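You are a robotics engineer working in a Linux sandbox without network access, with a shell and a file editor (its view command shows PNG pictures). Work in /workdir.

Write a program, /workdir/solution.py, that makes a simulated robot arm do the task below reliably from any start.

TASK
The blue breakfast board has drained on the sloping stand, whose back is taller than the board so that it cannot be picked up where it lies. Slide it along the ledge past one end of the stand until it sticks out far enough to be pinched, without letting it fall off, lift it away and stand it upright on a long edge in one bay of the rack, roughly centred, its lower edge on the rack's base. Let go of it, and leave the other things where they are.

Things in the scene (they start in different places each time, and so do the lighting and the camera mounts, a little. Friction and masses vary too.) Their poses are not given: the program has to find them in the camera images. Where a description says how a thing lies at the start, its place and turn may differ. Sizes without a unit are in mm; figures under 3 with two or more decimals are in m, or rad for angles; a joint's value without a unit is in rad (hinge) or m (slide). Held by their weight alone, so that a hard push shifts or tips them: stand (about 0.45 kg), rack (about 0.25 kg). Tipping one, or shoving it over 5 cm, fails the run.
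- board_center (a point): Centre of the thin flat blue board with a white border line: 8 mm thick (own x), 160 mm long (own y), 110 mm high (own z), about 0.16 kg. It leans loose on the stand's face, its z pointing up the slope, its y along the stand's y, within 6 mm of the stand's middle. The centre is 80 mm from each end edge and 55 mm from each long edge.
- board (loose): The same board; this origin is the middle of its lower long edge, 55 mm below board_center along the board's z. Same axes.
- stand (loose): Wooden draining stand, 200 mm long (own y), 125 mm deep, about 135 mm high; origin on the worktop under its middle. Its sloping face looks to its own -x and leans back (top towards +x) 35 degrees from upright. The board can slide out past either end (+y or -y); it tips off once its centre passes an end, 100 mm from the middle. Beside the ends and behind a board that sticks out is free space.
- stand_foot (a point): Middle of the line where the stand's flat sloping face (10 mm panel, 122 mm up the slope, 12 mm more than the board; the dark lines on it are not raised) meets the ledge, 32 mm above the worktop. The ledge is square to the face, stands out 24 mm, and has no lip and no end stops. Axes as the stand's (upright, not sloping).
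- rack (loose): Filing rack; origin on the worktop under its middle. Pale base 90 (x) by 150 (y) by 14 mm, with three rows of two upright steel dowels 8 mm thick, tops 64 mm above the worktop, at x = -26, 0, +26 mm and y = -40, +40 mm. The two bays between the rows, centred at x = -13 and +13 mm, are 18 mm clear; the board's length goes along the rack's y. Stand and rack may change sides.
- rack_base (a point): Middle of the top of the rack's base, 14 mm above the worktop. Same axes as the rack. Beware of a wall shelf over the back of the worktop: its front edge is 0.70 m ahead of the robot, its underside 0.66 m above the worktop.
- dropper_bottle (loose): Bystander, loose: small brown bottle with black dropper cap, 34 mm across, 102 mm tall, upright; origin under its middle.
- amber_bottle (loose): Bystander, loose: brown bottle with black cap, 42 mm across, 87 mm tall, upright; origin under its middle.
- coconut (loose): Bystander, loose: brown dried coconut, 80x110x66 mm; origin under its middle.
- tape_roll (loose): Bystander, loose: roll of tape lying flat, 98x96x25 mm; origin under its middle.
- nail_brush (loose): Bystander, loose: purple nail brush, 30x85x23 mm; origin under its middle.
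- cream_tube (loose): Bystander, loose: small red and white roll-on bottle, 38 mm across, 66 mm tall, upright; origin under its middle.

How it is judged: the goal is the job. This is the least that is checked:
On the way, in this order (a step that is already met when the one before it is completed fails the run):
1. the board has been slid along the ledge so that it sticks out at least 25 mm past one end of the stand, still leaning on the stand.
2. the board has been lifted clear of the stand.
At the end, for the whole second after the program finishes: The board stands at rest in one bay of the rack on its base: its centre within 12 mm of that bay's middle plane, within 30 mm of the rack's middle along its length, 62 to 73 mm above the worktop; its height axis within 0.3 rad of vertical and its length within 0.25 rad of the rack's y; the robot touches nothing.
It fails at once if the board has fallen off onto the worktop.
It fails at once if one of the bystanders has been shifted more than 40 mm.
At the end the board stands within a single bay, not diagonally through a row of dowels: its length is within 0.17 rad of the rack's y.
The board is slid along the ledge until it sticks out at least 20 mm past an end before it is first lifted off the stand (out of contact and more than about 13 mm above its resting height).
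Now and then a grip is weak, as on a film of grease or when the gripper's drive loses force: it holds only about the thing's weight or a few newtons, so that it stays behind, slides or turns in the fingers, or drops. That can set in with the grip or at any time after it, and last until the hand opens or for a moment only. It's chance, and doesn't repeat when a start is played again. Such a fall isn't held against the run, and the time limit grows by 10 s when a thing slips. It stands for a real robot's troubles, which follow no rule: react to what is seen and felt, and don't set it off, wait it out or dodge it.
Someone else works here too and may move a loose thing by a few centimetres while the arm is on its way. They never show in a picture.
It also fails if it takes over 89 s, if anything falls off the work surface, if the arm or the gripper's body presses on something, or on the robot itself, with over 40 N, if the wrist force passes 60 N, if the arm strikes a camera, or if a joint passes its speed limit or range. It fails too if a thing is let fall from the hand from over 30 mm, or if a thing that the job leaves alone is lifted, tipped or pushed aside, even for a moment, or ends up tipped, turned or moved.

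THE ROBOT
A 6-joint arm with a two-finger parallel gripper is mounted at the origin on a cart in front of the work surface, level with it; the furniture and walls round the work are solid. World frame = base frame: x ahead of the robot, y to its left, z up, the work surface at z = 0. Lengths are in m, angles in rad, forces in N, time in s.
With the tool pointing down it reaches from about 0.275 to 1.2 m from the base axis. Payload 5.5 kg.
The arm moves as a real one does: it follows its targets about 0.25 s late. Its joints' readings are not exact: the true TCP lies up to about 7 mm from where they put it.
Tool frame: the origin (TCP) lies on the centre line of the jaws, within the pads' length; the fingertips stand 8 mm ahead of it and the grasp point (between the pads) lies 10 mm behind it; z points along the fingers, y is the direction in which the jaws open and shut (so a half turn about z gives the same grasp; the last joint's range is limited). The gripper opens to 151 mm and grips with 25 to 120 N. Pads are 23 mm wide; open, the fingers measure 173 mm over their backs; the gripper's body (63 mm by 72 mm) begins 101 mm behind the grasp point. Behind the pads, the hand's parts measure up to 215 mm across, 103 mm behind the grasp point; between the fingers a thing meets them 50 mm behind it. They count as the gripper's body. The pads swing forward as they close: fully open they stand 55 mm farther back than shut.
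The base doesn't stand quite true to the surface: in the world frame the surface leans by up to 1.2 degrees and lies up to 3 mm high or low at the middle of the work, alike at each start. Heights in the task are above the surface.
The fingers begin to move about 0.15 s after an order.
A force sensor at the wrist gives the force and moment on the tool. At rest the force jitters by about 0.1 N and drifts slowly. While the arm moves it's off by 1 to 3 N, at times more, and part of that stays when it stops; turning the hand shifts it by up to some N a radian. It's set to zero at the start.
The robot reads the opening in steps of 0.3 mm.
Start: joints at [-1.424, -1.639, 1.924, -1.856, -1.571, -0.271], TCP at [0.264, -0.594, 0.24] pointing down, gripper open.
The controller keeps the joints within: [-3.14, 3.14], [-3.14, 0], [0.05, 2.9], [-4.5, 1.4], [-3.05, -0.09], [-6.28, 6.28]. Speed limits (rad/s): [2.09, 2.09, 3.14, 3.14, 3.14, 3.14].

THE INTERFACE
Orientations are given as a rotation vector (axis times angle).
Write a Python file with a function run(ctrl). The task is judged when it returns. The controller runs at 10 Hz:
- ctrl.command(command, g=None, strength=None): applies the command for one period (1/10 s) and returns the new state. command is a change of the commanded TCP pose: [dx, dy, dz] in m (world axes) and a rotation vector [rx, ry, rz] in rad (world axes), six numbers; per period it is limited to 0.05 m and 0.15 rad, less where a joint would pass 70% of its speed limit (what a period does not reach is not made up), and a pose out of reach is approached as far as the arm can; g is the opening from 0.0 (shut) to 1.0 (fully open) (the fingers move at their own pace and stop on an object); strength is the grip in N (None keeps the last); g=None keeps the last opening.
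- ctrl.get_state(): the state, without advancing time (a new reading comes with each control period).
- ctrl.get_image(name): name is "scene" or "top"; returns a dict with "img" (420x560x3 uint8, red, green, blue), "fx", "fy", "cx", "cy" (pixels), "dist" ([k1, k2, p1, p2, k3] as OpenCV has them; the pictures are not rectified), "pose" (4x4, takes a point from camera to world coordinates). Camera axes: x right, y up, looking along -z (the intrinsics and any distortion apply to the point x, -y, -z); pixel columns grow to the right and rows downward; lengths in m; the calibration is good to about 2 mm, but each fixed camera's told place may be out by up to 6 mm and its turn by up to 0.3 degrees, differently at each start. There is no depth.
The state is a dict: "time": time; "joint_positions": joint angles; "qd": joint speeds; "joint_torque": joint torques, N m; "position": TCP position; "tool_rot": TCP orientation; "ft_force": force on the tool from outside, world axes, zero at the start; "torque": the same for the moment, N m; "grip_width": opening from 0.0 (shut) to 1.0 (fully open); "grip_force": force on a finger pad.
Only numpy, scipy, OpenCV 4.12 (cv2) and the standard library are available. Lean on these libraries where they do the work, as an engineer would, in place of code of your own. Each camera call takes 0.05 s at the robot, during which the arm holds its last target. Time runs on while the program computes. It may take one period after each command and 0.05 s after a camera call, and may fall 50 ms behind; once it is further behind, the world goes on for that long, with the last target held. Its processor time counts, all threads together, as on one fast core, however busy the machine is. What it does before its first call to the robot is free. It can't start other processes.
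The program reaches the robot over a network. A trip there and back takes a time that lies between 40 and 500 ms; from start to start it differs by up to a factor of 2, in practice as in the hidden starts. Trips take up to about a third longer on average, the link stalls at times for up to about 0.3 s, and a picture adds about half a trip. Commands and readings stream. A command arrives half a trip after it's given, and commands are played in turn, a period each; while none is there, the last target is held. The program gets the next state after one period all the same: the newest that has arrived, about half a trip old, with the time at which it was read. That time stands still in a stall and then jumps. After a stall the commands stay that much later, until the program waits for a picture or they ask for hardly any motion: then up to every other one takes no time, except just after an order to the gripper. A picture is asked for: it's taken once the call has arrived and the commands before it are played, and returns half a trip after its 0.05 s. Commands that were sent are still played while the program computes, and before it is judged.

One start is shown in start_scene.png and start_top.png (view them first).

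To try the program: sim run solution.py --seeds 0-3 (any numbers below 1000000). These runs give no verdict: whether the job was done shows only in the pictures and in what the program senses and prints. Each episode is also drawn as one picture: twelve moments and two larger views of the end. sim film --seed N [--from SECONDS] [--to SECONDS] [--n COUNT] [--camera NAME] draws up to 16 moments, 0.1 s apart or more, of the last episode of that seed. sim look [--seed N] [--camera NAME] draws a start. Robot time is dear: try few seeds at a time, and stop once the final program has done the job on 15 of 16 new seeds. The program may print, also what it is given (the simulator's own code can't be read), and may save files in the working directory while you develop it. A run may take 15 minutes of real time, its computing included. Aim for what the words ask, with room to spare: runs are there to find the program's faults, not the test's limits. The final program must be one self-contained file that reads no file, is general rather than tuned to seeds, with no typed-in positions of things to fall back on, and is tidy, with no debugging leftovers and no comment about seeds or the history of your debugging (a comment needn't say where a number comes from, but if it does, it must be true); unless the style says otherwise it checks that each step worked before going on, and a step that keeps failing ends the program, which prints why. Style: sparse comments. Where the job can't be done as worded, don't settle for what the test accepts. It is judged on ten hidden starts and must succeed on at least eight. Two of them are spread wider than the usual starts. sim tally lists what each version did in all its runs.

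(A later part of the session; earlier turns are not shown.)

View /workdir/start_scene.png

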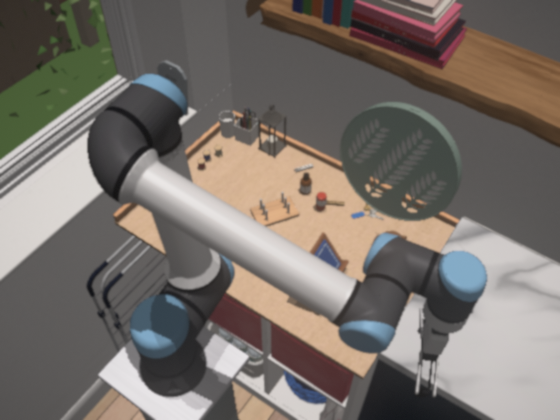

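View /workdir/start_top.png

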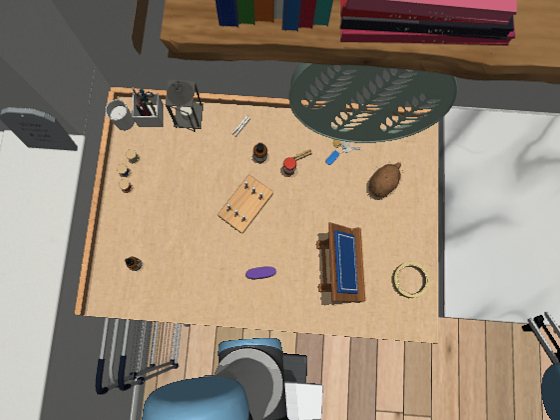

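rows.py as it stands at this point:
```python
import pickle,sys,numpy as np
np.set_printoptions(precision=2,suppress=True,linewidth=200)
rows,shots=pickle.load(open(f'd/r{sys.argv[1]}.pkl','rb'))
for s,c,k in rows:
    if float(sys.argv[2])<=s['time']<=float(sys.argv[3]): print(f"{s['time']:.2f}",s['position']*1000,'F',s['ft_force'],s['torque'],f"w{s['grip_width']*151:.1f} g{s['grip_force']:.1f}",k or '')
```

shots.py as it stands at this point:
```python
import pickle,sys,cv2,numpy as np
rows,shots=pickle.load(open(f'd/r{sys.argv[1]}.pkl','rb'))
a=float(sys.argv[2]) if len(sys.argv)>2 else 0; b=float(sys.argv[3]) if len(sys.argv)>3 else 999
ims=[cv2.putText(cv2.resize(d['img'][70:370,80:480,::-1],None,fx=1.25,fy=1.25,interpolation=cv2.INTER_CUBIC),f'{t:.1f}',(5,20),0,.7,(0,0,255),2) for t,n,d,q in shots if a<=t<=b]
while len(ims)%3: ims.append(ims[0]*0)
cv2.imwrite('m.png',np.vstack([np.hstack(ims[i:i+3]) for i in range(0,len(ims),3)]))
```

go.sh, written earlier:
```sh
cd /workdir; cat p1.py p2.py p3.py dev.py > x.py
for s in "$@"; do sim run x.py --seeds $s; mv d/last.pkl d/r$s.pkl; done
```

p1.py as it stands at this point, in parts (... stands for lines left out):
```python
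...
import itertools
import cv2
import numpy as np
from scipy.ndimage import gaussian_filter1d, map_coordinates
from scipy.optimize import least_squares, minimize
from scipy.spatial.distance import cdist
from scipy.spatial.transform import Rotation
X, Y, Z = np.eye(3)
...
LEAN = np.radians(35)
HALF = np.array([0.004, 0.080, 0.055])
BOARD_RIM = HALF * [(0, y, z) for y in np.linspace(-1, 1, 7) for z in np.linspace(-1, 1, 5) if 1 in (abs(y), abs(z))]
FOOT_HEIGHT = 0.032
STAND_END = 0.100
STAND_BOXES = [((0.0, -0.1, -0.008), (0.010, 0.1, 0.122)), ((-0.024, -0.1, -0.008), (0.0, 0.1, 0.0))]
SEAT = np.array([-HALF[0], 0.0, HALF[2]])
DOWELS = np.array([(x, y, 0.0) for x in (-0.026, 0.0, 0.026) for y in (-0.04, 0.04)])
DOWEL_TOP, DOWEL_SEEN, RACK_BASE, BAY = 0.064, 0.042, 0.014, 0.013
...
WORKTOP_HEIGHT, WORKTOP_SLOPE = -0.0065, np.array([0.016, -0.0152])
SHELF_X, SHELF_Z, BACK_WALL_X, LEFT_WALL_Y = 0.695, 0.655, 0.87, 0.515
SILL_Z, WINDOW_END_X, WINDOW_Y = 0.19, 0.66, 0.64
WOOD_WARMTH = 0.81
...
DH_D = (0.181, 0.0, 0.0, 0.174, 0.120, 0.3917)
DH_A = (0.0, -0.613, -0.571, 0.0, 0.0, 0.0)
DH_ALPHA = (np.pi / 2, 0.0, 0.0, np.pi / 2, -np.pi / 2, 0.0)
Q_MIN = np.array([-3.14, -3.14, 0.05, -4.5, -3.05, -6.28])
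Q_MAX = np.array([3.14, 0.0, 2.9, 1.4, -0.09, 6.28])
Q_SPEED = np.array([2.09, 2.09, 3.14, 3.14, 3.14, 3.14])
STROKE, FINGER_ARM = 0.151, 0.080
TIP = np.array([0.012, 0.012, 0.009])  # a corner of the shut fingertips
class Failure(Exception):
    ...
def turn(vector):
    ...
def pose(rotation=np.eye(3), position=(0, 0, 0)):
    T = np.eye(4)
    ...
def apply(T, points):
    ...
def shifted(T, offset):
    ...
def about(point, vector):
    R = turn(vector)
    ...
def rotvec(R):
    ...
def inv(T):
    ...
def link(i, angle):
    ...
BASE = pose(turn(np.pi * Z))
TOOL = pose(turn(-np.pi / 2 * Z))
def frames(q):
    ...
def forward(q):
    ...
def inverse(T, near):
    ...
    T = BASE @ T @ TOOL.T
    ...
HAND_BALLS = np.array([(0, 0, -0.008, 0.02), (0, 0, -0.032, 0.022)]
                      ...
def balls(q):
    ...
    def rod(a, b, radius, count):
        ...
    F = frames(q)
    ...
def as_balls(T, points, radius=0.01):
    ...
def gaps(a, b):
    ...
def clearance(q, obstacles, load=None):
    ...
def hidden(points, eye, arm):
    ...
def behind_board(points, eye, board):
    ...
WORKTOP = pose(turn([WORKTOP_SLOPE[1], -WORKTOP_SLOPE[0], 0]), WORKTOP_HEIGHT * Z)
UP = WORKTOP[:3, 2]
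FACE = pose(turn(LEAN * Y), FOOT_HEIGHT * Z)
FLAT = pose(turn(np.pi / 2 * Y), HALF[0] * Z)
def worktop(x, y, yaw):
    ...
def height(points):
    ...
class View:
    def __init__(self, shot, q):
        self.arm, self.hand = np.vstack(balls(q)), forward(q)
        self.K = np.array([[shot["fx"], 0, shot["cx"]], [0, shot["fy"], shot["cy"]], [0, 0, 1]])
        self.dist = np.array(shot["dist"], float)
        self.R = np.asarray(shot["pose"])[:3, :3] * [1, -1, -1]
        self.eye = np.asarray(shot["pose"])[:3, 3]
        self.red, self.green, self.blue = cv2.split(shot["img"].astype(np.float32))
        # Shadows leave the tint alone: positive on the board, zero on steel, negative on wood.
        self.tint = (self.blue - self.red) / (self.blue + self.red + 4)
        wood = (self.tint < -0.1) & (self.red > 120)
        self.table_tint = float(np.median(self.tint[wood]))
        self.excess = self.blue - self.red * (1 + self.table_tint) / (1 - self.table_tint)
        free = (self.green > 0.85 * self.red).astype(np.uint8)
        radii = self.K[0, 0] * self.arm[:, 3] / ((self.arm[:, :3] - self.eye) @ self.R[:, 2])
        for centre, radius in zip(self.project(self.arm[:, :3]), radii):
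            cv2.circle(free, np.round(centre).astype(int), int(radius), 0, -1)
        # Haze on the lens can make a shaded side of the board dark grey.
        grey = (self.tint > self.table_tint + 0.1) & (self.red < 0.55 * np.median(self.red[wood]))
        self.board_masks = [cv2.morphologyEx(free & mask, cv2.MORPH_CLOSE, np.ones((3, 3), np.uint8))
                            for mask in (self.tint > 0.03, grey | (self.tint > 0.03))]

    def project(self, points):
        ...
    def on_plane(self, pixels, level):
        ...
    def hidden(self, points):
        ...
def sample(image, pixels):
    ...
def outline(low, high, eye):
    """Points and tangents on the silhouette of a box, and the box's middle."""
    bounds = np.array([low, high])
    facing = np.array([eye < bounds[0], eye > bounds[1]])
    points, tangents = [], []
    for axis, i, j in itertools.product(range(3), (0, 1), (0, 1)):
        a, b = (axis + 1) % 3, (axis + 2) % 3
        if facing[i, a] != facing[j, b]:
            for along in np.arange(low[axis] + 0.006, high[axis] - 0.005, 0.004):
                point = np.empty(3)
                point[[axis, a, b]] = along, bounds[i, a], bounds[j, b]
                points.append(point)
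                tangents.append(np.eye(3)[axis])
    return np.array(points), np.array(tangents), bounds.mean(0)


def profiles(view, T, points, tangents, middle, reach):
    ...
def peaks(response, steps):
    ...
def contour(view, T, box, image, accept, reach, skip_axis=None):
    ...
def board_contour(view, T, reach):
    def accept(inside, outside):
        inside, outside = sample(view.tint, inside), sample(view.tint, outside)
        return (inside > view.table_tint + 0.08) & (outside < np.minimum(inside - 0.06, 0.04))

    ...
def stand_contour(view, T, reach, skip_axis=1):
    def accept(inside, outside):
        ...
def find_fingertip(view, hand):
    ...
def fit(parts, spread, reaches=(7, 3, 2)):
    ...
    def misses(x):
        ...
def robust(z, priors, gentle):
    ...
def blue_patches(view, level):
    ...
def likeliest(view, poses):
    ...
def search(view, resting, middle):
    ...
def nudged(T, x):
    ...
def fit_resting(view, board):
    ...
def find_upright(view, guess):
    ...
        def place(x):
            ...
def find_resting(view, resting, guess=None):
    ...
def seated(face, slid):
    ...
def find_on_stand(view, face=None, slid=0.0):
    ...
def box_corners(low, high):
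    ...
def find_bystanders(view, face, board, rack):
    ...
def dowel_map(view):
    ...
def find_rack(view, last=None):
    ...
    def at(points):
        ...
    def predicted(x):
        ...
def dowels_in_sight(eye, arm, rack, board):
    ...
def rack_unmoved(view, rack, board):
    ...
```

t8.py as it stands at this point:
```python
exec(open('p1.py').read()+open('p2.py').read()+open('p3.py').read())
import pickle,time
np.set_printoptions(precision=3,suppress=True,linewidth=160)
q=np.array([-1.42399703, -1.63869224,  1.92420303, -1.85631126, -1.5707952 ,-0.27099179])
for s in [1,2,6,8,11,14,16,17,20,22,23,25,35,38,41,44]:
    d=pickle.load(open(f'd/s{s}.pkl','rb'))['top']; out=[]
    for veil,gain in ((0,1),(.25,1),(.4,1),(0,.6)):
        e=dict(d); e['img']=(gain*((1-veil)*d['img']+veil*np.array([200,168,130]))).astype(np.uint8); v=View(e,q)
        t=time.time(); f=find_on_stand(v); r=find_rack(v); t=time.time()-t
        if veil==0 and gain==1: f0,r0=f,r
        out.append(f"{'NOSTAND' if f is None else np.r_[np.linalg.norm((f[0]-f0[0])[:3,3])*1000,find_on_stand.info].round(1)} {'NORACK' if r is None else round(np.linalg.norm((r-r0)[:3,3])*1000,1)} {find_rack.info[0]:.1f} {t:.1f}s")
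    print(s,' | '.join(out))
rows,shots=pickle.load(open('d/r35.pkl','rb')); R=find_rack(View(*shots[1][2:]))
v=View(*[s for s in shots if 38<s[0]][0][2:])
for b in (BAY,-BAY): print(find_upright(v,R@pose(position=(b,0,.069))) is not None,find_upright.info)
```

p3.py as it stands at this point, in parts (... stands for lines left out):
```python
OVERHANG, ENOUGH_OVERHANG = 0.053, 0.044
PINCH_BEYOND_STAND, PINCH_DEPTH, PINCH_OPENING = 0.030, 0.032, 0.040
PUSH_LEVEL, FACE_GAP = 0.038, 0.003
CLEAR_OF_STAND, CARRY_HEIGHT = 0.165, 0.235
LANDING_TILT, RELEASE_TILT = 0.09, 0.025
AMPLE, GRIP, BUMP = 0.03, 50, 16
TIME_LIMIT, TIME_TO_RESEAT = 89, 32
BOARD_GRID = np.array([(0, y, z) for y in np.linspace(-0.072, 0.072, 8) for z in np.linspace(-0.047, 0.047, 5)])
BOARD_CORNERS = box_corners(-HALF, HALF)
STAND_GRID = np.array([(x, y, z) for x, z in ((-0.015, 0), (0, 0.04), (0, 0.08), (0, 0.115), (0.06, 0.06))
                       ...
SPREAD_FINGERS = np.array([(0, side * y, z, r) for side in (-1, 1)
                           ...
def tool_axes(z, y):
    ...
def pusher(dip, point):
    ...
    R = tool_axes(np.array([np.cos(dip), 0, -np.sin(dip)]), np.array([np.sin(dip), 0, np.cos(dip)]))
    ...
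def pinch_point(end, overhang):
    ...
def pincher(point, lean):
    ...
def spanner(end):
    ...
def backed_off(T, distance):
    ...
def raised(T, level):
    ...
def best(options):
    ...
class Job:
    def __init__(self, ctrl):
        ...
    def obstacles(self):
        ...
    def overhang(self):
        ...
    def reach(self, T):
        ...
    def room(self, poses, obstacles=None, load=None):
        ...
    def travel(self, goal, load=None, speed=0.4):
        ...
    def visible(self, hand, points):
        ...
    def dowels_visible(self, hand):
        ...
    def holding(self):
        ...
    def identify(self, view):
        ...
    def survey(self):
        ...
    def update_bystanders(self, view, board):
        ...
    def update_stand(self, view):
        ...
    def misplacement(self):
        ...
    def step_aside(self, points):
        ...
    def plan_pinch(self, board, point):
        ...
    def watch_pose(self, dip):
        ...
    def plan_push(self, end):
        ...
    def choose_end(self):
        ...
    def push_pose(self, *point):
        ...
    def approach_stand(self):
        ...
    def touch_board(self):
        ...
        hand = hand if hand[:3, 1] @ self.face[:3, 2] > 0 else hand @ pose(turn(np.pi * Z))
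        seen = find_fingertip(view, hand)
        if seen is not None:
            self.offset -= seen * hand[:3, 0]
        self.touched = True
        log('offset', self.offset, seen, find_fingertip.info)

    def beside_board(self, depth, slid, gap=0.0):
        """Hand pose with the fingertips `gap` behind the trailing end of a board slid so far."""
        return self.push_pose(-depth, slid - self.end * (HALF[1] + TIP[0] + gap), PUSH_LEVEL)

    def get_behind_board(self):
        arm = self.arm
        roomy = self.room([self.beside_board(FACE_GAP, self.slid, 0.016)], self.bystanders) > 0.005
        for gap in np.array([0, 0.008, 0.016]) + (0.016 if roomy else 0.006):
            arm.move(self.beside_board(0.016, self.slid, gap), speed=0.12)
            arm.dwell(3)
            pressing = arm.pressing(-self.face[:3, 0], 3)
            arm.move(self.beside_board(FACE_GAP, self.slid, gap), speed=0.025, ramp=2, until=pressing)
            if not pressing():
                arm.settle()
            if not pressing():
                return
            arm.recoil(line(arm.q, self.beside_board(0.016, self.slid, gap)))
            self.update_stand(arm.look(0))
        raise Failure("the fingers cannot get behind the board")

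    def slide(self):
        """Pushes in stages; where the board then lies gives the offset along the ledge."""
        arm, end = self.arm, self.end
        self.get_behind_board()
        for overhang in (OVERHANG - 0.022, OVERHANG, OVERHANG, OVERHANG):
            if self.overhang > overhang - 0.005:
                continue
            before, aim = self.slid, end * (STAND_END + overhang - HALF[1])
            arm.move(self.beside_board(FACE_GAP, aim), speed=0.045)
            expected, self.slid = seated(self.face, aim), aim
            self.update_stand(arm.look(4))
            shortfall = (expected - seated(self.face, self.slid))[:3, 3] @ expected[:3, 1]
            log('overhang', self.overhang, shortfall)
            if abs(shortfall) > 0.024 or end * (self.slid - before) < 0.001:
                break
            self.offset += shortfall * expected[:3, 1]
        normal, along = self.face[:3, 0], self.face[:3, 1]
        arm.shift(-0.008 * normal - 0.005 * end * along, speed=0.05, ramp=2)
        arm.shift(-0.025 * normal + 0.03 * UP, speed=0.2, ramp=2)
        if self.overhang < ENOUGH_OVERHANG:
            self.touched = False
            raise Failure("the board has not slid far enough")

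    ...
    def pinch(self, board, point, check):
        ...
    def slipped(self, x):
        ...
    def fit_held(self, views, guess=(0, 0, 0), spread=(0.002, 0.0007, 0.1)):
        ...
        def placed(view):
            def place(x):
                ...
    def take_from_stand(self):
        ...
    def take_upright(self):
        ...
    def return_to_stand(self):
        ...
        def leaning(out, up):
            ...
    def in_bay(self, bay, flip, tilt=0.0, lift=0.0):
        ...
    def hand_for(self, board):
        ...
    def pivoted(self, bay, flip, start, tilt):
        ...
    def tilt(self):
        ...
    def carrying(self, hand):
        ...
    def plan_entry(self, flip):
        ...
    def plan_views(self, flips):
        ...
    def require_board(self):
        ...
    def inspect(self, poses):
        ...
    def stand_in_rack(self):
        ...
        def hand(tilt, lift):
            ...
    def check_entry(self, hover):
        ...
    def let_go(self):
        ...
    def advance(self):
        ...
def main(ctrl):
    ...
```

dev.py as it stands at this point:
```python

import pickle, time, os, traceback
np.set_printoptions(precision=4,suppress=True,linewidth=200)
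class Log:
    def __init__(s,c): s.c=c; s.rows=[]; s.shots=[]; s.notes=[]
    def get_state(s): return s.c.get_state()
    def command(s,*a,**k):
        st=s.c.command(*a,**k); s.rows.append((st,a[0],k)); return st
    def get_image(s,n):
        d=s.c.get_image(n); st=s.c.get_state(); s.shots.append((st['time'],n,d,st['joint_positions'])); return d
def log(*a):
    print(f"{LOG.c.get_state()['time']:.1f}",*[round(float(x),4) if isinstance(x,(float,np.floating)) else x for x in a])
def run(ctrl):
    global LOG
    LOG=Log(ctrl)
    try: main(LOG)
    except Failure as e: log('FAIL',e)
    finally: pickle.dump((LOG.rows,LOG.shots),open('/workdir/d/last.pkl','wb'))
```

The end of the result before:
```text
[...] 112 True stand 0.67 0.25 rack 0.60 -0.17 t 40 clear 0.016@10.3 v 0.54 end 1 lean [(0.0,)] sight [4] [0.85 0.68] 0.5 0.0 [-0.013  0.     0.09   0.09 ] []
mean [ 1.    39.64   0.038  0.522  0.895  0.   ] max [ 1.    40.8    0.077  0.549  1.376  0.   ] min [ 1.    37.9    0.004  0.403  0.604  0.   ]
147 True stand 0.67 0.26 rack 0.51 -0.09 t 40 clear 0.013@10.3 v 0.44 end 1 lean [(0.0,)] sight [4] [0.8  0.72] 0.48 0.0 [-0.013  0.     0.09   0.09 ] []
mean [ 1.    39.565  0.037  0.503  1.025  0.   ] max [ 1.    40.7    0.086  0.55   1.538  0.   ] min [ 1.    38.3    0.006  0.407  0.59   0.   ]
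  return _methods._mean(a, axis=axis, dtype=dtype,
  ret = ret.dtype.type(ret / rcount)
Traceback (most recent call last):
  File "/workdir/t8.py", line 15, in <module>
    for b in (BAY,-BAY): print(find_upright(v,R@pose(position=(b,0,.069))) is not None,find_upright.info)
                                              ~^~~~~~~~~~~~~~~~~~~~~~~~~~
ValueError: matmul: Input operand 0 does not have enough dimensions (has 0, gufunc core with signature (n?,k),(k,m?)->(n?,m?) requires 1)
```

```bash
cd /workdir; python3 - <<'E'
s=open('p1.py').read()
s=s.replace('''        wood = (self.tint < -0.1) & (self.red > 120)
''','''        wood = (self.tint < -0.1) & (self.red > np.median(self.red[self.tint < -0.1]))
''')
s=s.replace("grey = (self.tint > self.table_tint + 0.1) & (self.red < 0.55 * np.median(self.red[wood]))","grey = (self.excess > 8) & (self.red < 0.7 * np.median(self.red[wood]))")
s=s.replace('''        inside, outside = sample(view.tint, inside), sample(view.tint, outside)
        return (inside > view.table_tint + 0.08) & (outside < np.minimum(inside - 0.06, 0.04))
''','''        tint = sample(view.tint, inside)
        return (tint > view.table_tint + 0.06) & (sample(view.tint, outside) < np.minimum(tint - 0.05, 0.04))
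''')
open('p1.py','w').write(s)
E
sed -i 's/R=find_rack(View(\*shots\[1\]\[2:\]))/R=[r for r in (find_rack(View(*s[2:])) for s in shots if 20<s[0]<30) if r is not None][-1]/' t8.py; python3 t8.py | sed 's/ [0-9.]*s//g'
```

```text
1 [0. 1. 1.] 0.0 2.4 | [0. 1. 1.] 0.4 2.4 | [0. 1. 1.] 0.6 2.4 | [0. 1. 1.] 0.0 2.4
2 [0. 1. 1.] 0.0 2.4 | [0. 1. 1.] 0.3 2.4 | [0.3 1.  1. ] 0.5 2.4 | [0. 1. 1.] 0.0 2.4
6 [0.  1.  0.9] 0.0 2.4 | [0.1 1.  1. ] 0.9 2.4 | [0.1 1.  1. ] 1.5 2.0 | [0.  1.  0.9] 0.0 2.4
8 [0.  1.  0.9] 0.0 2.3 | [0.1 1.  0.9] 0.7 2.4 | [0.2 1.  1. ] 1.2 2.4 | [0.  1.  0.9] 0.0 2.3
11 [0. 1. 1.] 0.0 2.4 | [0. 1. 1.] 0.4 2.4 | [0. 1. 1.] 0.6 2.4 | [0. 1. 1.] 0.0 2.4
14 [0. 1. 1.] 0.0 2.4 | [0. 1. 1.] 0.3 2.4 | [0. 1. 1.] 0.6 2.4 | [0. 1. 1.] 0.0 2.4
16 [0. 1. 1.] 0.0 2.3 | [0. 1. 1.] 0.8 2.4 | [0. 1. 1.] 1.3 2.3 | [0. 1. 1.] 0.0 2.3
17 [0. 1. 1.] 0.0 2.4 | [0. 1. 1.] 0.4 2.3 | [0.1 1.  1. ] 0.7 2.2 | [0.1 1.  1. ] 0.0 2.4
20 [0. 1. 1.] 0.0 2.4 | [0. 1. 1.] 0.3 2.4 | [0. 1. 1.] 0.6 2.1 | [0. 1. 1.] 0.0 2.4
22 [0. 1. 1.] 0.0 2.3 | [0. 1. 1.] 0.6 2.4 | [0. 1. 1.] 0.9 2.3 | [0. 1. 1.] 0.1 2.3
23 [0. 1. 1.] 0.0 2.4 | [0. 1. 1.] 0.2 2.4 | [0. 1. 1.] 0.5 2.4 | [0. 1. 1.] 0.0 2.4
25 [0. 1. 1.] 0.0 2.4 | [0. 1. 1.] 0.4 2.4 | [0. 1. 1.] 0.7 2.2 | [0. 1. 1.] 0.0 2.4
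35 [0. 1. 1.] 0.0 2.4 | [0. 1. 1.] 0.5 2.4 | [0. 1. 1.] 0.9 2.2 | [0. 1. 1.] 0.0 2.4
38 [0. 1. 1.] 0.0 2.4 | [0. 1. 1.] 0.4 2.3 | [0. 1. 1.] 0.7 2.0 | [0. 1. 1.] 0.0 2.4
41 [0. 1. 1.] 0.0 2.4 | [0. 1. 1.] 0.4 2.4 | [0. 1. 1.] 0.7 2.4 | [0. 1. 1.] 0.0 2.4
44 [0. 1. 1.] 0.0 2.4 | [0. 1. 1.] 0.3 2.4 | [0. 1. 1.] 0.5 2.4 | [0. 1. 1.] 0.0 2.4
False 0.16666666666666666
False 0.0
```

```bash
cd /workdir; python3 - <<'E'
s=open('p1.py').read()
s=s.replace('''            for along in np.arange(low[axis] + 0.006, high[axis] - 0.005, 0.004):
''','''            length = high[axis] - low[axis]
            margin = min(0.006, 0.4 * length)
            for along in np.linspace(low[axis] + margin, high[axis] - margin, max(2, int(length / 0.0045))):
''')
open('p1.py','w').write(s)
E
python3 t8.py | tail -4| sed 's/ [0-9.]*s//g'; cat > go2.sh <<'E'
bash /workdir/go.sh "$@" | grep -v -E '^ +[0-9.]+ (stand|ends|survey on|views|lean| +route)|drawn|1 run|printed' | sed 's/peaks (.*limit)://'
E
bash go2.sh 20 23 35 44
```

```text
41 [0. 1. 1.] 0.0 2.4 | [0. 1. 1.] 0.4 2.4 | [0. 1. 1.] 0.7 2.4 | [0. 1. 1.] 0.0 2.4
44 [0. 1. 1.] 0.0 2.4 | [0. 1. 1.] 0.3 2.4 | [0. 1. 1.] 0.5 2.4 | [0. 1. 1.] 0.0 2.4
True 0.9344262295081968
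True 0.9344262295081968
seed 20: ran (45.04 s, 0.4 s of it while the program computed)
   {'wrist_N': 5.62, 'joint_speed': 0.54}; upsets: ['rack was moved 26 mm at 2.3 s']
    10.8 offset [ 0.003   0.0077 -0.0001] 0.006 [1.408  1.6902]
    15.9 overhang 0.0316 -0.0009
    17.4 overhang 0.0528 -0.0
    24.9   held [ 0.0001  0.      0.001   0.0005 -0.0001 -0.     -0.0001  0.      0.    ] [0.0026 0.001  0.0106] 1.0
    24.9 lifted 0.3517 0.0061
    30.5   held [ 0.0002 -0.0001  0.0102 -0.0025 -0.0042  0.0001  0.0014 -0.0013 -0.0002] [0.0025 0.001  0.0094] 1.0
    30.6 rack moved [-0.0214  0.0156 -0.0006] offset [0.0013 0.0039 0.    ]
    30.6 entry -0.013 0.0 0.09 0.09
    32.9 check 4 True [0.3015 0.2847 0.3033 0.3093]
    32.9   held [ 0.0001 -0.     -0.0012  0.0006  0.0001  0.      0.0015  0.      0.    ] [0.0026 0.001  0.014 ] 1.0
    39.9 landed True -0.001
    40.8 down [ 0.6762 -0.3879  4.33  ]
    43.6 survey upright [ 0.454  -0.1299  0.0718] 0.9918 0.9914
    43.6 final -0.014 0.0004 0.0018 -0.0023
    done: the board stands in the rack
seed 23: ran (45.41 s, 0.26 s of it while the program computed)
   {'wrist_N': 6.23, 'joint_speed': 0.43}; upsets: ['rack was moved 27 mm at 2.6 s']
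    11.5 offset [-0.0095  0.005  -0.0002] -0.009 [0.8886 1.1819]
    16.9 overhang 0.0421 -0.0118
    18.3 overhang 0.0532 -0.0002
    25.9   held [ 0.     -0.      0.0073  0.0001 -0.0005  0.0001  0.0001  0.      0.    ] [0.0026 0.001  0.0113] 1.0
    25.9 lifted 0.3878 0.0061
    30.6   held [ 0.0011 -0.     -0.0016  0.     -0.0045  0.0002 -0.0007 -0.0012  0.0001] [0.0025 0.001  0.0107] 1.0
    30.6 rack moved [0.0213 0.0165 0.0001] offset [0.0025 0.0014 0.0001]
    30.7 entry -0.013 0.0 0.09 0.09
    33.1 check 4 True [0.3105 0.3116 0.3069 0.3069]
    40.1 landed True -0.0001
    40.9 down [ 0.6303 -0.8458  4.1182]
    44.0 survey upright [ 0.5962 -0.0629  0.073 ] 1.0 1.0
    44.0 final -0.0135 -0.003 -0.0033 0.0117
    done: the board stands in the rack
seed 35: ran (43.56 s, 0.41 s of it while the program computed)
   {'wrist_N': 5.28, 'joint_speed': 0.53}; upsets: ['rack was moved 22 mm at 2.5 s']
    10.0 offset [-0.001   0.0002 -0.    ] -0.001 [0.3096 0.4843]
    15.0 overhang 0.037 -0.006
    16.4 overhang 0.053 -0.0001
    23.8   held [ 0.     -0.      0.0102 -0.      0.0002 -0.     -0.0013  0.      0.    ] [0.0026 0.001  0.0107] 0.8727
    23.8 lifted 0.3239 0.0061
    29.2   held [ 0.0006 -0.0002  0.0097 -0.0025 -0.0038  0.0001  0.0021 -0.0013 -0.0009] [0.0025 0.001  0.0097] 0.9595
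    29.2 rack moved [ 0.0034 -0.0219  0.0004] offset [ 0.0025 -0.0028  0.0002]
    29.2 entry -0.013 0.0 0.09 0.09
    31.6 check 4 True [0.2612 0.2541 0.2492 0.241 ]
    38.0 landed True -0.0002
    39.0 down [ 1.445  -0.3924  3.7286]
    42.1 survey upright [ 0.6186 -0.208   0.0756] 0.9344 1.0
    42.1 final -0.0141 -0.0 -0.0018 0.0134
    done: the board stands in the rack
seed 44: ran (44.02 s, 0.29 s of it while the program computed)
   {'wrist_N': 6.96, 'joint_speed': 0.5}
    10.7 offset [-0.0021  0.0038 -0.0001] 0.0 [1.8951 1.5054]
    15.6 overhang 0.0291 0.0016
    17.1 overhang 0.0534 -0.0004
    24.9   held [ 0.     -0.      0.0018  0.      0.0001  0.      0.0003  0.      0.    ] [0.0026 0.001  0.0111] 1.0
    24.9 lifted 0.4729 0.0061
    29.6   held [ 0.0009 -0.      0.0031 -0.0005 -0.0048  0.0001  0.0068 -0.0005 -0.0003] [0.0025 0.001  0.0109] 1.0
    29.6 rack moved [ 0.  0. -0.] offset [-0.0037 -0.0016  0.    ]
    29.6 entry -0.013 0.0 0.09 0.09
    32.0 check 4 True [0.2959 0.2958 0.2915 0.2998]
    32.0   held [-0.0001 -0.0001 -0.0014 -0.0011 -0.0013  0.0001 -0.0002  0.      0.    ] [0.0026 0.001  0.0166] 1.0
    38.5 landed True -0.0001
    39.5 down [ 1.6765 -1.1585  3.5939]
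    42.6 survey upright [ 0.4986 -0.0881  0.0718] 0.9836 0.9915
    42.6 final -0.0123 -0.0028 -0.011 -0.0004
    done: the board stands in the rack
```

```bash
cd /workdir; python3 - <<'E'
s=open('p3.py').read()
a=s.index('    def get_behind_board'); b=s.index('    def slide(self):')
s=s[:a]+'''    def get_behind_board(self):
        """Comes in level, so that a miss only nudges the stand, and then tries again further out."""
        arm = self.arm
        inward, rest = np.cross(self.face[:3, 1], UP), arm.torque

        def touching():
            return np.linalg.norm(arm.torque - rest) > 0.27

        roomy = self.room([self.beside_board(self.slid, 0.016)], self.bystanders) > 0.005
        for gap in np.array([0, 0.008, 0.016]) + (0.016 if roomy else 0.006):
            behind = self.beside_board(self.slid, gap)
            arm.move(shifted(behind, -0.016 * inward + 0.002 * UP), speed=0.12)
            arm.dwell(3)
            if not arm.move(behind, speed=0.025, ramp=2, until=touching):
                arm.settle()
            if not touching():
                return
            log('missed', gap)
            arm.recoil(line(arm.q, shifted(behind, -0.018 * inward)))
            self.update_stand(arm.look(0))
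        raise Failure("the fingers cannot get behind the board")

'''+s[b:]
s=s.replace("def beside_board(self, depth, slid, gap=0.0):","def beside_board(self, slid, gap=0.0):").replace("self.push_pose(-depth, slid","self.push_pose(-FACE_GAP, slid").replace("self.beside_board(FACE_GAP, aim)","self.beside_board(aim)")
open('p3.py','w').write(s)
s=open('dev.py').read()
s=s.replace("    def command(s,*a,**k):\n","""    def command(s,*a,**k):
        st=s.c.get_state(); t=st['time']
        if INJ and s.t0 is None and st['grip_force']>30 and 0.003<st['grip_width']*STROKE<0.012: s.t0=t
        if INJ and s.t0 is not None and s.phase<2:
            mode,dt,dur,w=INJ
            if mode=='sweep':
                i=int((t-s.t0)/.8); k=dict(g=(6.4+.2*i)/151); a=(np.zeros(6),)
                while i<11:
                    for _ in range(8): st=s.c.command(np.zeros(6),g=(6.4+.2*i)/151)
                    print(round(6.4+.2*i,1),st['grip_width']*151,st['grip_force']); i+=1
                raise SystemExit
            if s.phase==0 and t>=s.t0+dt: s.phase=1; k=dict(g=w/151); print(f'{t:.1f} INJECT')
            elif s.phase==1 and k.get('g'): s.phase=2
            elif s.phase==1 and (t>s.t0+dt+dur or (mode=='weak' and st['grip_force']==0 and t>s.t0+dt+1)): s.phase=2; k=dict(g=0.); print(f'{t:.1f} END INJECT')
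""").replace("s.notes=[]","s.t0=None; s.phase=0")
s+="INJ=eval(open('/workdir/inj.txt').read())\n"
open('dev.py','w').write(s)
E
echo "('sweep',0,0,0)" > inj.txt; bash go2.sh 1 | tail -14
```

```text
    14.2 overhang 0.0306 0.0003
    15.8 overhang 0.0528 0.0002
    6.4 6.704880636604776 37.638734579086304
    6.6 6.704880636604776 33.15931856632233
    6.8 6.984250663129974 28.625967800617218
    7.0 7.2636206896551725 24.0341654419899
    7.2 7.2636206896551725 19.402538537979126
    7.4 7.5429907161803715 14.723441451787949
    7.6 7.5429907161803715 10.04747673869133
    7.8 7.8223607427055715 5.6289806216955185
    8.0 8.101730769230771 2.0542909763753414
    8.2 8.101730769230771 0.631015287945047
    8.4 8.38110079575597 0.5072972550988197
    30.6
```

```bash
cd /workdir; f(){ echo "$2" > inj.txt; echo "== $2"; bash go2.sh $1 | grep -v -E 'overhang|offset \[.*\] -?0' | cut -c1-170; }; f 1 "('weak',0.1,99,8.0)"; f 14 "('weak',4,99,8.0)"; f 17 "('blip',4,0.7,8.0)"; f 25 "('drop',4.5,0.5,20)"
```

```text
== ('weak',0.1,99,8.0)
seed 1: ran (55.31 s, 0.44 s of it while the program computed)
   {'wrist_N': 10.77, 'joint_speed': 0.47}
    22.1 INJECT
    23.6   held [ 0.0007 -0.      0.092   0.0023  0.0016  0.      0.0001  0.      0.    ] [0.0026 0.001  0.0133] 1.0
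    23.6 lifted 0.4361 0.0081
    26.1 the board slipped as it was lifted
    35.3   held [-0.     -0.      0.0071  0.0004 -0.0016  0.0001 -0.0005 -0.      0.    ] [0.0026 0.001  0.013 ] 1.0
    35.3 lifted 0.4235 0.0061
    40.7   held [ 0.0007 -0.0002  0.0044  0.002   0.0034  0.0001  0.0017 -0.0009  0.0019] [0.0025 0.001  0.0082] 0.984
    40.7 rack moved [-0. -0. -0.] offset [ 0.0073 -0.004   0.0003]
    40.7 entry -0.013 0.0 0.09 0.09
    43.3 check 3 True [0.2368 0.3297 0.3257]
    50.0 landed True 0.0011
    50.9 down [ 1.7704 -0.0922  3.8914]
    53.9 survey upright [0.5709 0.1433 0.0695] 1.0 1.0
    53.9 final -0.0103 -0.0007 -0.005 0.0027
    done: the board stands in the rack
== ('weak',4,99,8.0)
seed 14: ran (73.12 s, 0.57 s of it while the program computed)
   {'wrist_N': 34.49, 'joint_speed': 0.54}
    22.8   held [ 0.0003 -0.0003 -0.0028 -0.0002  0.012   0.0001  0.0005  0.      0.    ] [0.0026 0.001  0.0105] 1.0
    22.8 lifted 0.471 0.0078
    25.3 INJECT
    27.8 END INJECT
    28.2 the board slipped out of the hand
    32.5 survey flat [ 0.3891 -0.1157  0.0055] None 0.9754
    32.5 empty stand [ 0.0009 -0.0001  0.0115] 0.576
    32.5 flat options [ 0.0358  0.03    1.      0.0327  0.03    1.      0.0341  0.0194 -1.      0.0311  0.0194 -1.    ]
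    37.5 spanned 0.1084 [-3.7456 -0.4555 26.111 ]
    53.0   held [-0.0001 -0.      0.0066 -0.0003 -0.      0.      0.0002  0.      0.    ] [0.0026 0.001  0.011 ] 1.0
    53.0 lifted 0.3793 0.0061
    58.3   held [ 0.0005 -0.0001  0.0122 -0.0018 -0.0039  0.0001  0.0042 -0.0024 -0.0001] [0.0025 0.001  0.0103] 1.0
    58.4 rack moved [-0.0002  0.     -0.    ] offset [ 0.0036 -0.0083  0.0002]
    58.4 entry -0.013 0.0 0.09 0.09
    60.7 check 4 True [0.2945 0.287  0.2938 0.2859]
    60.7   held [-0.0001 -0.0001  0.0015 -0.0006 -0.0011  0.0001 -0.      0.      0.    ] [0.0026 0.001  0.0155] 1.0
    67.5 landed True -0.001
    68.4 down [ 1.0852 -0.288   3.0205]
    71.7 survey upright [ 0.5883 -0.0809  0.0732] 1.0 1.0
    71.7 final -0.013 -0.0014 -0.0122 0.0067
    done: the board stands in the rack
== ('blip',4,0.7,8.0)
seed 17: ran (45.68 s, 1.48 s of it while the program computed)
   {'wrist_N': 2.45, 'joint_speed': 0.53}
    24.3   held [ 0.      0.      0.0006  0.0001  0.0002 -0.     -0.0002  0.      0.    ] [0.0026 0.001  0.0107] 0.9909
    24.3 lifted 0.366 0.0061
    26.8 INJECT
    27.5 END INJECT
    28.3 the board slipped out of the hand
    32.3 cannot find the board anywhere it could be taken from
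    35.3 cannot find the board anywhere it could be taken from
    38.2 cannot find the board anywhere it could be taken from
    41.3 cannot find the board anywhere it could be taken from
    44.3 cannot find the board anywhere it could be taken from
    giving up
== ('drop',4.5,0.5,20)
seed 25: ran (67.44 s, 0.67 s of it while the program computed)
   {'wrist_N': 19.92, 'joint_speed': 0.54}
    23.7   held [ 0.0001 -0.      0.0014  0.0002  0.      0.      0.0004  0.      0.    ] [0.0026 0.001  0.0108] 1.0
    23.7 lifted 0.4599 0.0061
    26.7 INJECT
    27.2 the board slipped out of the hand
    27.2 END INJECT
    28.6 survey flat [ 0.5602 -0.1184  0.0083] None 0.9817
    28.6 empty stand [0.0009 0.0005 0.0014] 0.54
    28.7 flat options [-0.0089 -0.017   1.      0.0357  0.03    1.      0.0325  0.0258 -1.     -0.0067 -0.017  -1.    ]
    33.0 spanned 0.1081 [-1.8962  0.8444 15.9138]
    47.5   held [ 0.     -0.      0.0003  0.0002  0.0001  0.      0.0003  0.      0.    ] [0.0026 0.001  0.011 ] 1.0
    47.5 lifted 0.4689 0.0061
    52.8   held [ 0.0006 -0.0002  0.0134 -0.0021 -0.0048  0.0002  0.0028 -0.002   0.0001] [0.0025 0.001  0.01  ] 1.0
    52.8 rack moved [-0.0001  0.0001 -0.    ] offset [ 0.0058 -0.0016  0.0003]
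    52.8 entry -0.013 0.0 0.09 0.09
    55.3 check 4 True [0.27   0.2674 0.2747 0.2595]
    55.3   held [-0.0003 -0.0001 -0.0011 -0.0016 -0.0015  0.0001  0.0007  0.      0.    ] [0.0026 0.001  0.014 ] 1.0
    61.9 landed True -0.0009
    62.8 down [ 1.0384 -0.2729  3.8352]
    66.0 survey upright [ 0.414  -0.2788  0.0734] 0.9672 1.0
    66.0 final -0.0113 -0.0029 -0.0024 -0.0055
    done: the board stands in the rack
```

```bash
cd /workdir; python3 rows.py 14 25.2 27.9 | awk 'NR%2' | cut -c1-110; python3 rows.py 14 36.4 38 | cut -c1-110;  sim film --seed 17 --from 26.8 --to 29 --n 8 --camera scene; python3 shots.py 17 30 33
```

View /workdir/m.png

```text
25.23 [389.13  14.7  218.77] F [ 0.83  0.97 -2.2 ] [ 0.32  1.07 -0.02] w5.0 g54.9 
25.38 [396.15  -0.69 220.77] F [-0.61 -1.35 -3.56] [ 0.1   1.23 -0.  ] w5.0 g54.9 {'g': 0.052980132450331126}
25.63 [408.9  -27.08 223.5 ] F [-0.87 -0.38 -2.02] [-0.45  1.51 -0.09] w5.0 g54.9 
25.82 [418.37 -45.33 227.25] F [-1.79  0.18 -1.09] [-0.64  1.59 -0.12] w8.1 g1.9 
26.03 [427.52 -64.73 232.45] F [-0.89 -0.34 -2.01] [-0.78  2.01 -0.03] w8.1 g2.2 
26.58 [433.47 -78.83 237.29] F [ 0.36  0.02 -1.56] [-0.84  2.02 -0.03] w8.1 g2.4 
26.79 [433.49 -78.99 237.27] F [ 0.11 -0.35 -1.76] [-0.93  2.01 -0.08] w8.1 g2.7 
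26.98 [432.29 -78.55 235.56] F [-0.6  -0.46 -1.72] [-0.85  1.94 -0.06] w8.1 g2.3 
27.21 [428.17 -77.08 230.59] F [ 0.33 -0.28 -1.74] [-0.6   1.75 -0.05] w8.1 g1.8 
27.41 [425.09 -77.77 228.03] F [ 0.15  0.24 -1.84] [-0.18  1.51 -0.03] w8.1 g1.4 
27.61 [426.35 -80.04 230.18] F [ 1.93  0.63 -1.88] [0.3 1.3 0. ] w8.1 g1.0 
27.81 [429.67 -81.49 234.05] F [-1.03  0.59 -0.34] [0.52 0.97 0.03] w8.1 g0.0 
36.44 [340.66 -94.01   5.55] F [-0.91  0.76  0.23] [0.04 0.03 0.01] w131.9 g0.0 
36.52 [340.68 -94.04   0.94] F [ 0.48  0.55 -0.29] [ 0.05  0.05 -0.  ] w131.9 g0.0 
36.60 [340.69 -94.02  -2.7 ] F [0.   0.44 0.3 ] [0.05 0.04 0.  ] w131.9 g0.0 
36.74 [340.67 -94.01  -7.44] F [ 0.41  0.21 -0.78] [ 0.04  0.04 -0.  ] w131.9 g0.0 
36.84 [340.68 -94.01  -9.09] F [-0.06  0.55 -0.21] [ 0.05  0.04 -0.  ] w131.9 g0.0 {'g': 0.0, 'strength': 50}
36.92 [340.68 -94.    -9.78] F [-0.09  0.14 -0.07] [ 0.05  0.04 -0.  ] w131.9 g0.0 
37.03 [340.7  -94.03 -10.29] F [ 0.34  0.56 -0.3 ] [ 0.05  0.04 -0.01] w131.9 g0.0 
37.14 [340.69 -94.03 -10.52] F [ 0.37  0.19 -0.3 ] [ 0.05  0.03 -0.  ] w131.3 g0.0 
37.24 [340.68 -94.11 -10.58] F [-10.01  -0.33  31.4 ] [-2.57  4.02 -0.36] w116.8 g18.7 
37.34 [342.08 -96.    -8.96] F [-3.6  -0.57 25.77] [-1.57  1.86 -0.22] w108.4 g55.0 
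37.43 [342.08 -96.    -8.96] F [-3.5  -0.6  25.82] [-1.6   1.79 -0.2 ] w108.4 g55.0 
37.52 [342.09 -95.98  -8.97] F [-3.75 -0.46 26.11] [-1.58  1.83 -0.19] w108.4 g55.0 
37.64 [342.09 -96.    -8.97] F [-3.71 -0.39 26.07] [-1.56  1.86 -0.21] w108.4 g55.0 
37.73 [342.08 -95.98  -8.97] F [-3.87 -0.26 26.26] [-1.55  1.87 -0.2 ] w108.4 g55.0 
37.83 [342.08 -96.    -8.96] F [-3.64 -0.55 25.87] [-1.59  1.81 -0.19] w108.4 g55.0 
37.91 [341.99 -95.81  -8.6 ] F [ 1.45 -2.38 13.56] [-1.5   0.08  0.02] w108.1 g60.6 
picture: /workdir/pics/part_1_17.png
```

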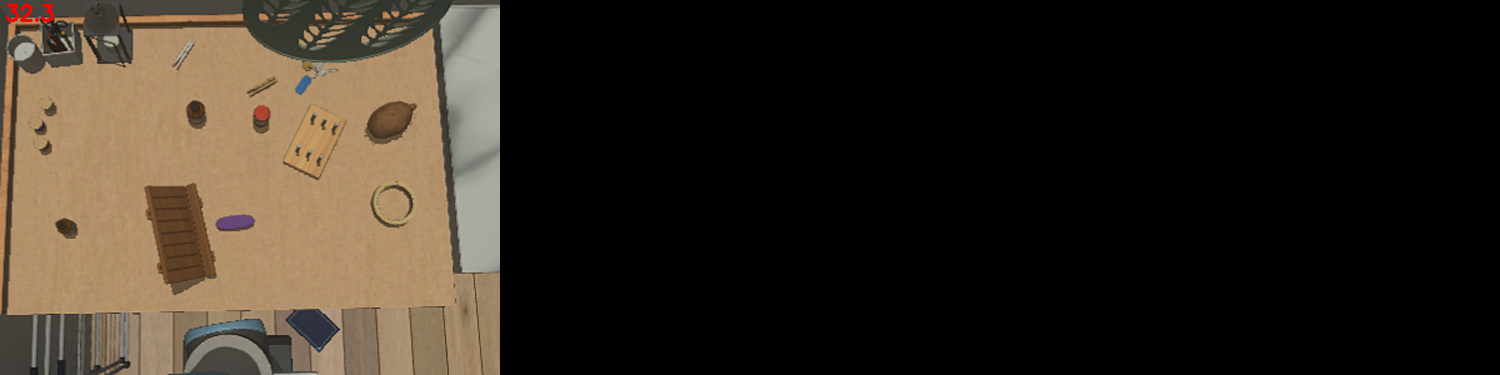

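View /workdir/pics/part_1_17.png

```bash
cd /workdir; python3 rows.py 14 19.5 24.5 | awk 'NR%2'| cut -c1-120; python3 rows.py 17 24.5 27.8 | awk 'NR%3==0' | cut -c1-100; python3 shots.py 14 16 23.5
```

View /workdir/m.png

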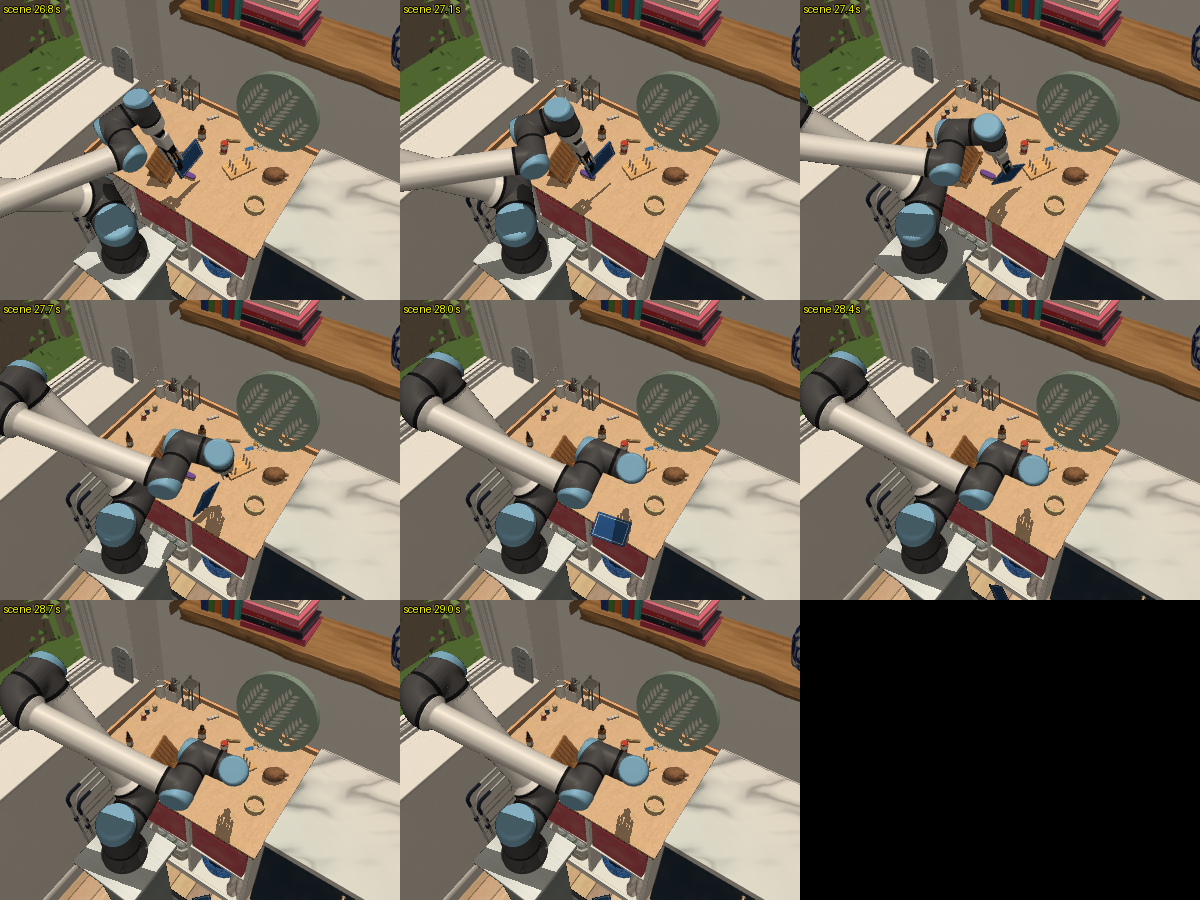

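```text
19.57 [338.83 159.5  133.24] F [-0.35  0.11  0.01] [1.89 0.25 0.01] w39.9 g0.0 
19.79 [339.68 153.35 124.57] F [-0.65  0.18 -0.17] [1.89 0.25 0.03] w39.9 g0.0 
19.99 [340.57 147.03 115.76] F [0.06 0.18 0.16] [1.89 0.25 0.02] w39.9 g0.0 
20.19 [341.49 140.52 106.71] F [ 0.23  0.25 -0.07] [1.89 0.24 0.02] w39.9 g0.0 
20.31 [341.99 136.69 101.38] F [ 0.15  0.49 -0.71] [1.89 0.25 0.03] w39.9 g0.0 
20.59 [342.84 129.09  90.92] F [ 0.54  0.1  -0.09] [1.9  0.25 0.02] w39.9 g0.0 
20.78 [343.07 127.25  88.42] F [-0.18  0.43 -0.39] [1.89 0.25 0.01] w39.9 g0.0 {'g': 0.0, 'strength': 50}
21.00 [343.13 126.73  87.72] F [-0.01  0.57 -0.24] [1.9  0.25 0.02] w39.9 g0.0 
21.17 [343.15 126.65  87.6 ] F [-0.08  0.39 -0.02] [1.9  0.25 0.02] w24.3 g0.0 
21.38 [343.16 126.64  87.56] F [-0.04  0.61 -0.31] [2.07 0.24 0.01] w6.1 g51.2 
21.57 [343.12 126.61  87.52] F [ 0.22  0.38 -0.85] [2.09 0.22 0.04] w7.5 g9.4 
21.79 [343.13 126.64  87.55] F [ 0.17  0.76 -0.6 ] [2.11 0.26 0.  ] w7.8 g4.2 
21.98 [342.95 127.37  89.08] F [ 0.43  0.92 -1.24] [2.31 0.33 0.07] w7.8 g4.2 
22.18 [342.63 130.05  94.89] F [-0.46  1.02 -1.54] [2.33 0.34 0.08] w7.8 g4.2 
22.39 [342.24 133.26 101.92] F [ 0.01  1.28 -0.33] [2.32 0.34 0.07] w7.8 g4.0 
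22.93 [341.87 135.05 105.94] F [ 0.17  0.86 -1.1 ] [2.35 0.33 0.08] w7.8 g3.8 
23.12 [341.78 135.04 106.54] F [-0.13  1.32 -1.1 ] [2.39 0.35 0.07] w7.8 g4.1 
23.33 [341.69 135.17 113.69] F [-0.56 -0.41 -2.29] [2.34 0.41 0.01] w5.0 g54.9 
23.54 [341.74 135.69 134.51] F [ 0.66  0.27 -1.16] [2.29 0.39 0.03] w5.0 g54.9 
23.73 [341.59 136.18 158.5 ] F [ 0.41 -0.88 -2.3 ] [2.27 0.38 0.03] w5.0 g54.9 
23.93 [341.21 136.6  185.17] F [ 0.17  0.22 -1.22] [2.19 0.36 0.03] w5.0 g54.9 
24.12 [341.41 134.86 199.17] F [-0.18  1.5  -2.67] [2.34 0.39 0.02] w5.0 g54.9 
24.34 [345.21 121.9  204.16] F [-1.47  0.59 -1.83] [2.22 0.43 0.02] w5.0 g55.0 
24.72 [314.58 113.98 107.37] F [ 0.1  -0.17 -1.66] [2.26 0.61 0.02] w6.1 g49.9 
25.01 [314.66 114.5  127.71] F [ 0.86 -0.15 -2.58] [2.24 0.59 0.02] w6.1 g49.9 
25.42 [314.24 115.55 180.37] F [ 0.22  0.23 -0.07] [2.15 0.58 0.03] w6.1 g49.9 
25.72 [314.15 113.88 201.23] F [-0.4   0.4  -0.23] [2.27 0.57 0.02] w6.1 g49.9 
26.01 [320.97  94.02 204.95] F [ 0.06  0.47 -1.09] [2.12 0.57 0.03] w6.1 g49.9 
26.29 [335.65  53.34 207.57] F [ 0.67  1.32 -0.35] [1.58 0.58 0.01] w6.1 g49.9 
26.58 [352.65   9.03 211.47] F [ 0.43  0.35 -0.07] [ 1.13  0.71 -0.01] w6.1 g49.8 
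26.90 [371.04 -36.14 215.69] F [-0.96  2.12 -1.54] [ 0.76  0.92 -0.  ] w6.1 g49.8 {'g': 0.0529801324
27.19 [391.57 -82.51 219.44] F [-1.05 -1.04 -1.33] [0.39 1.14 0.01] w6.1 g49.8 
27.49 [ 421.88 -148.39  226.92] F [-0.35 -0.14 -2.07] [-0.23  1.62  0.04] w8.1 g1.4
```

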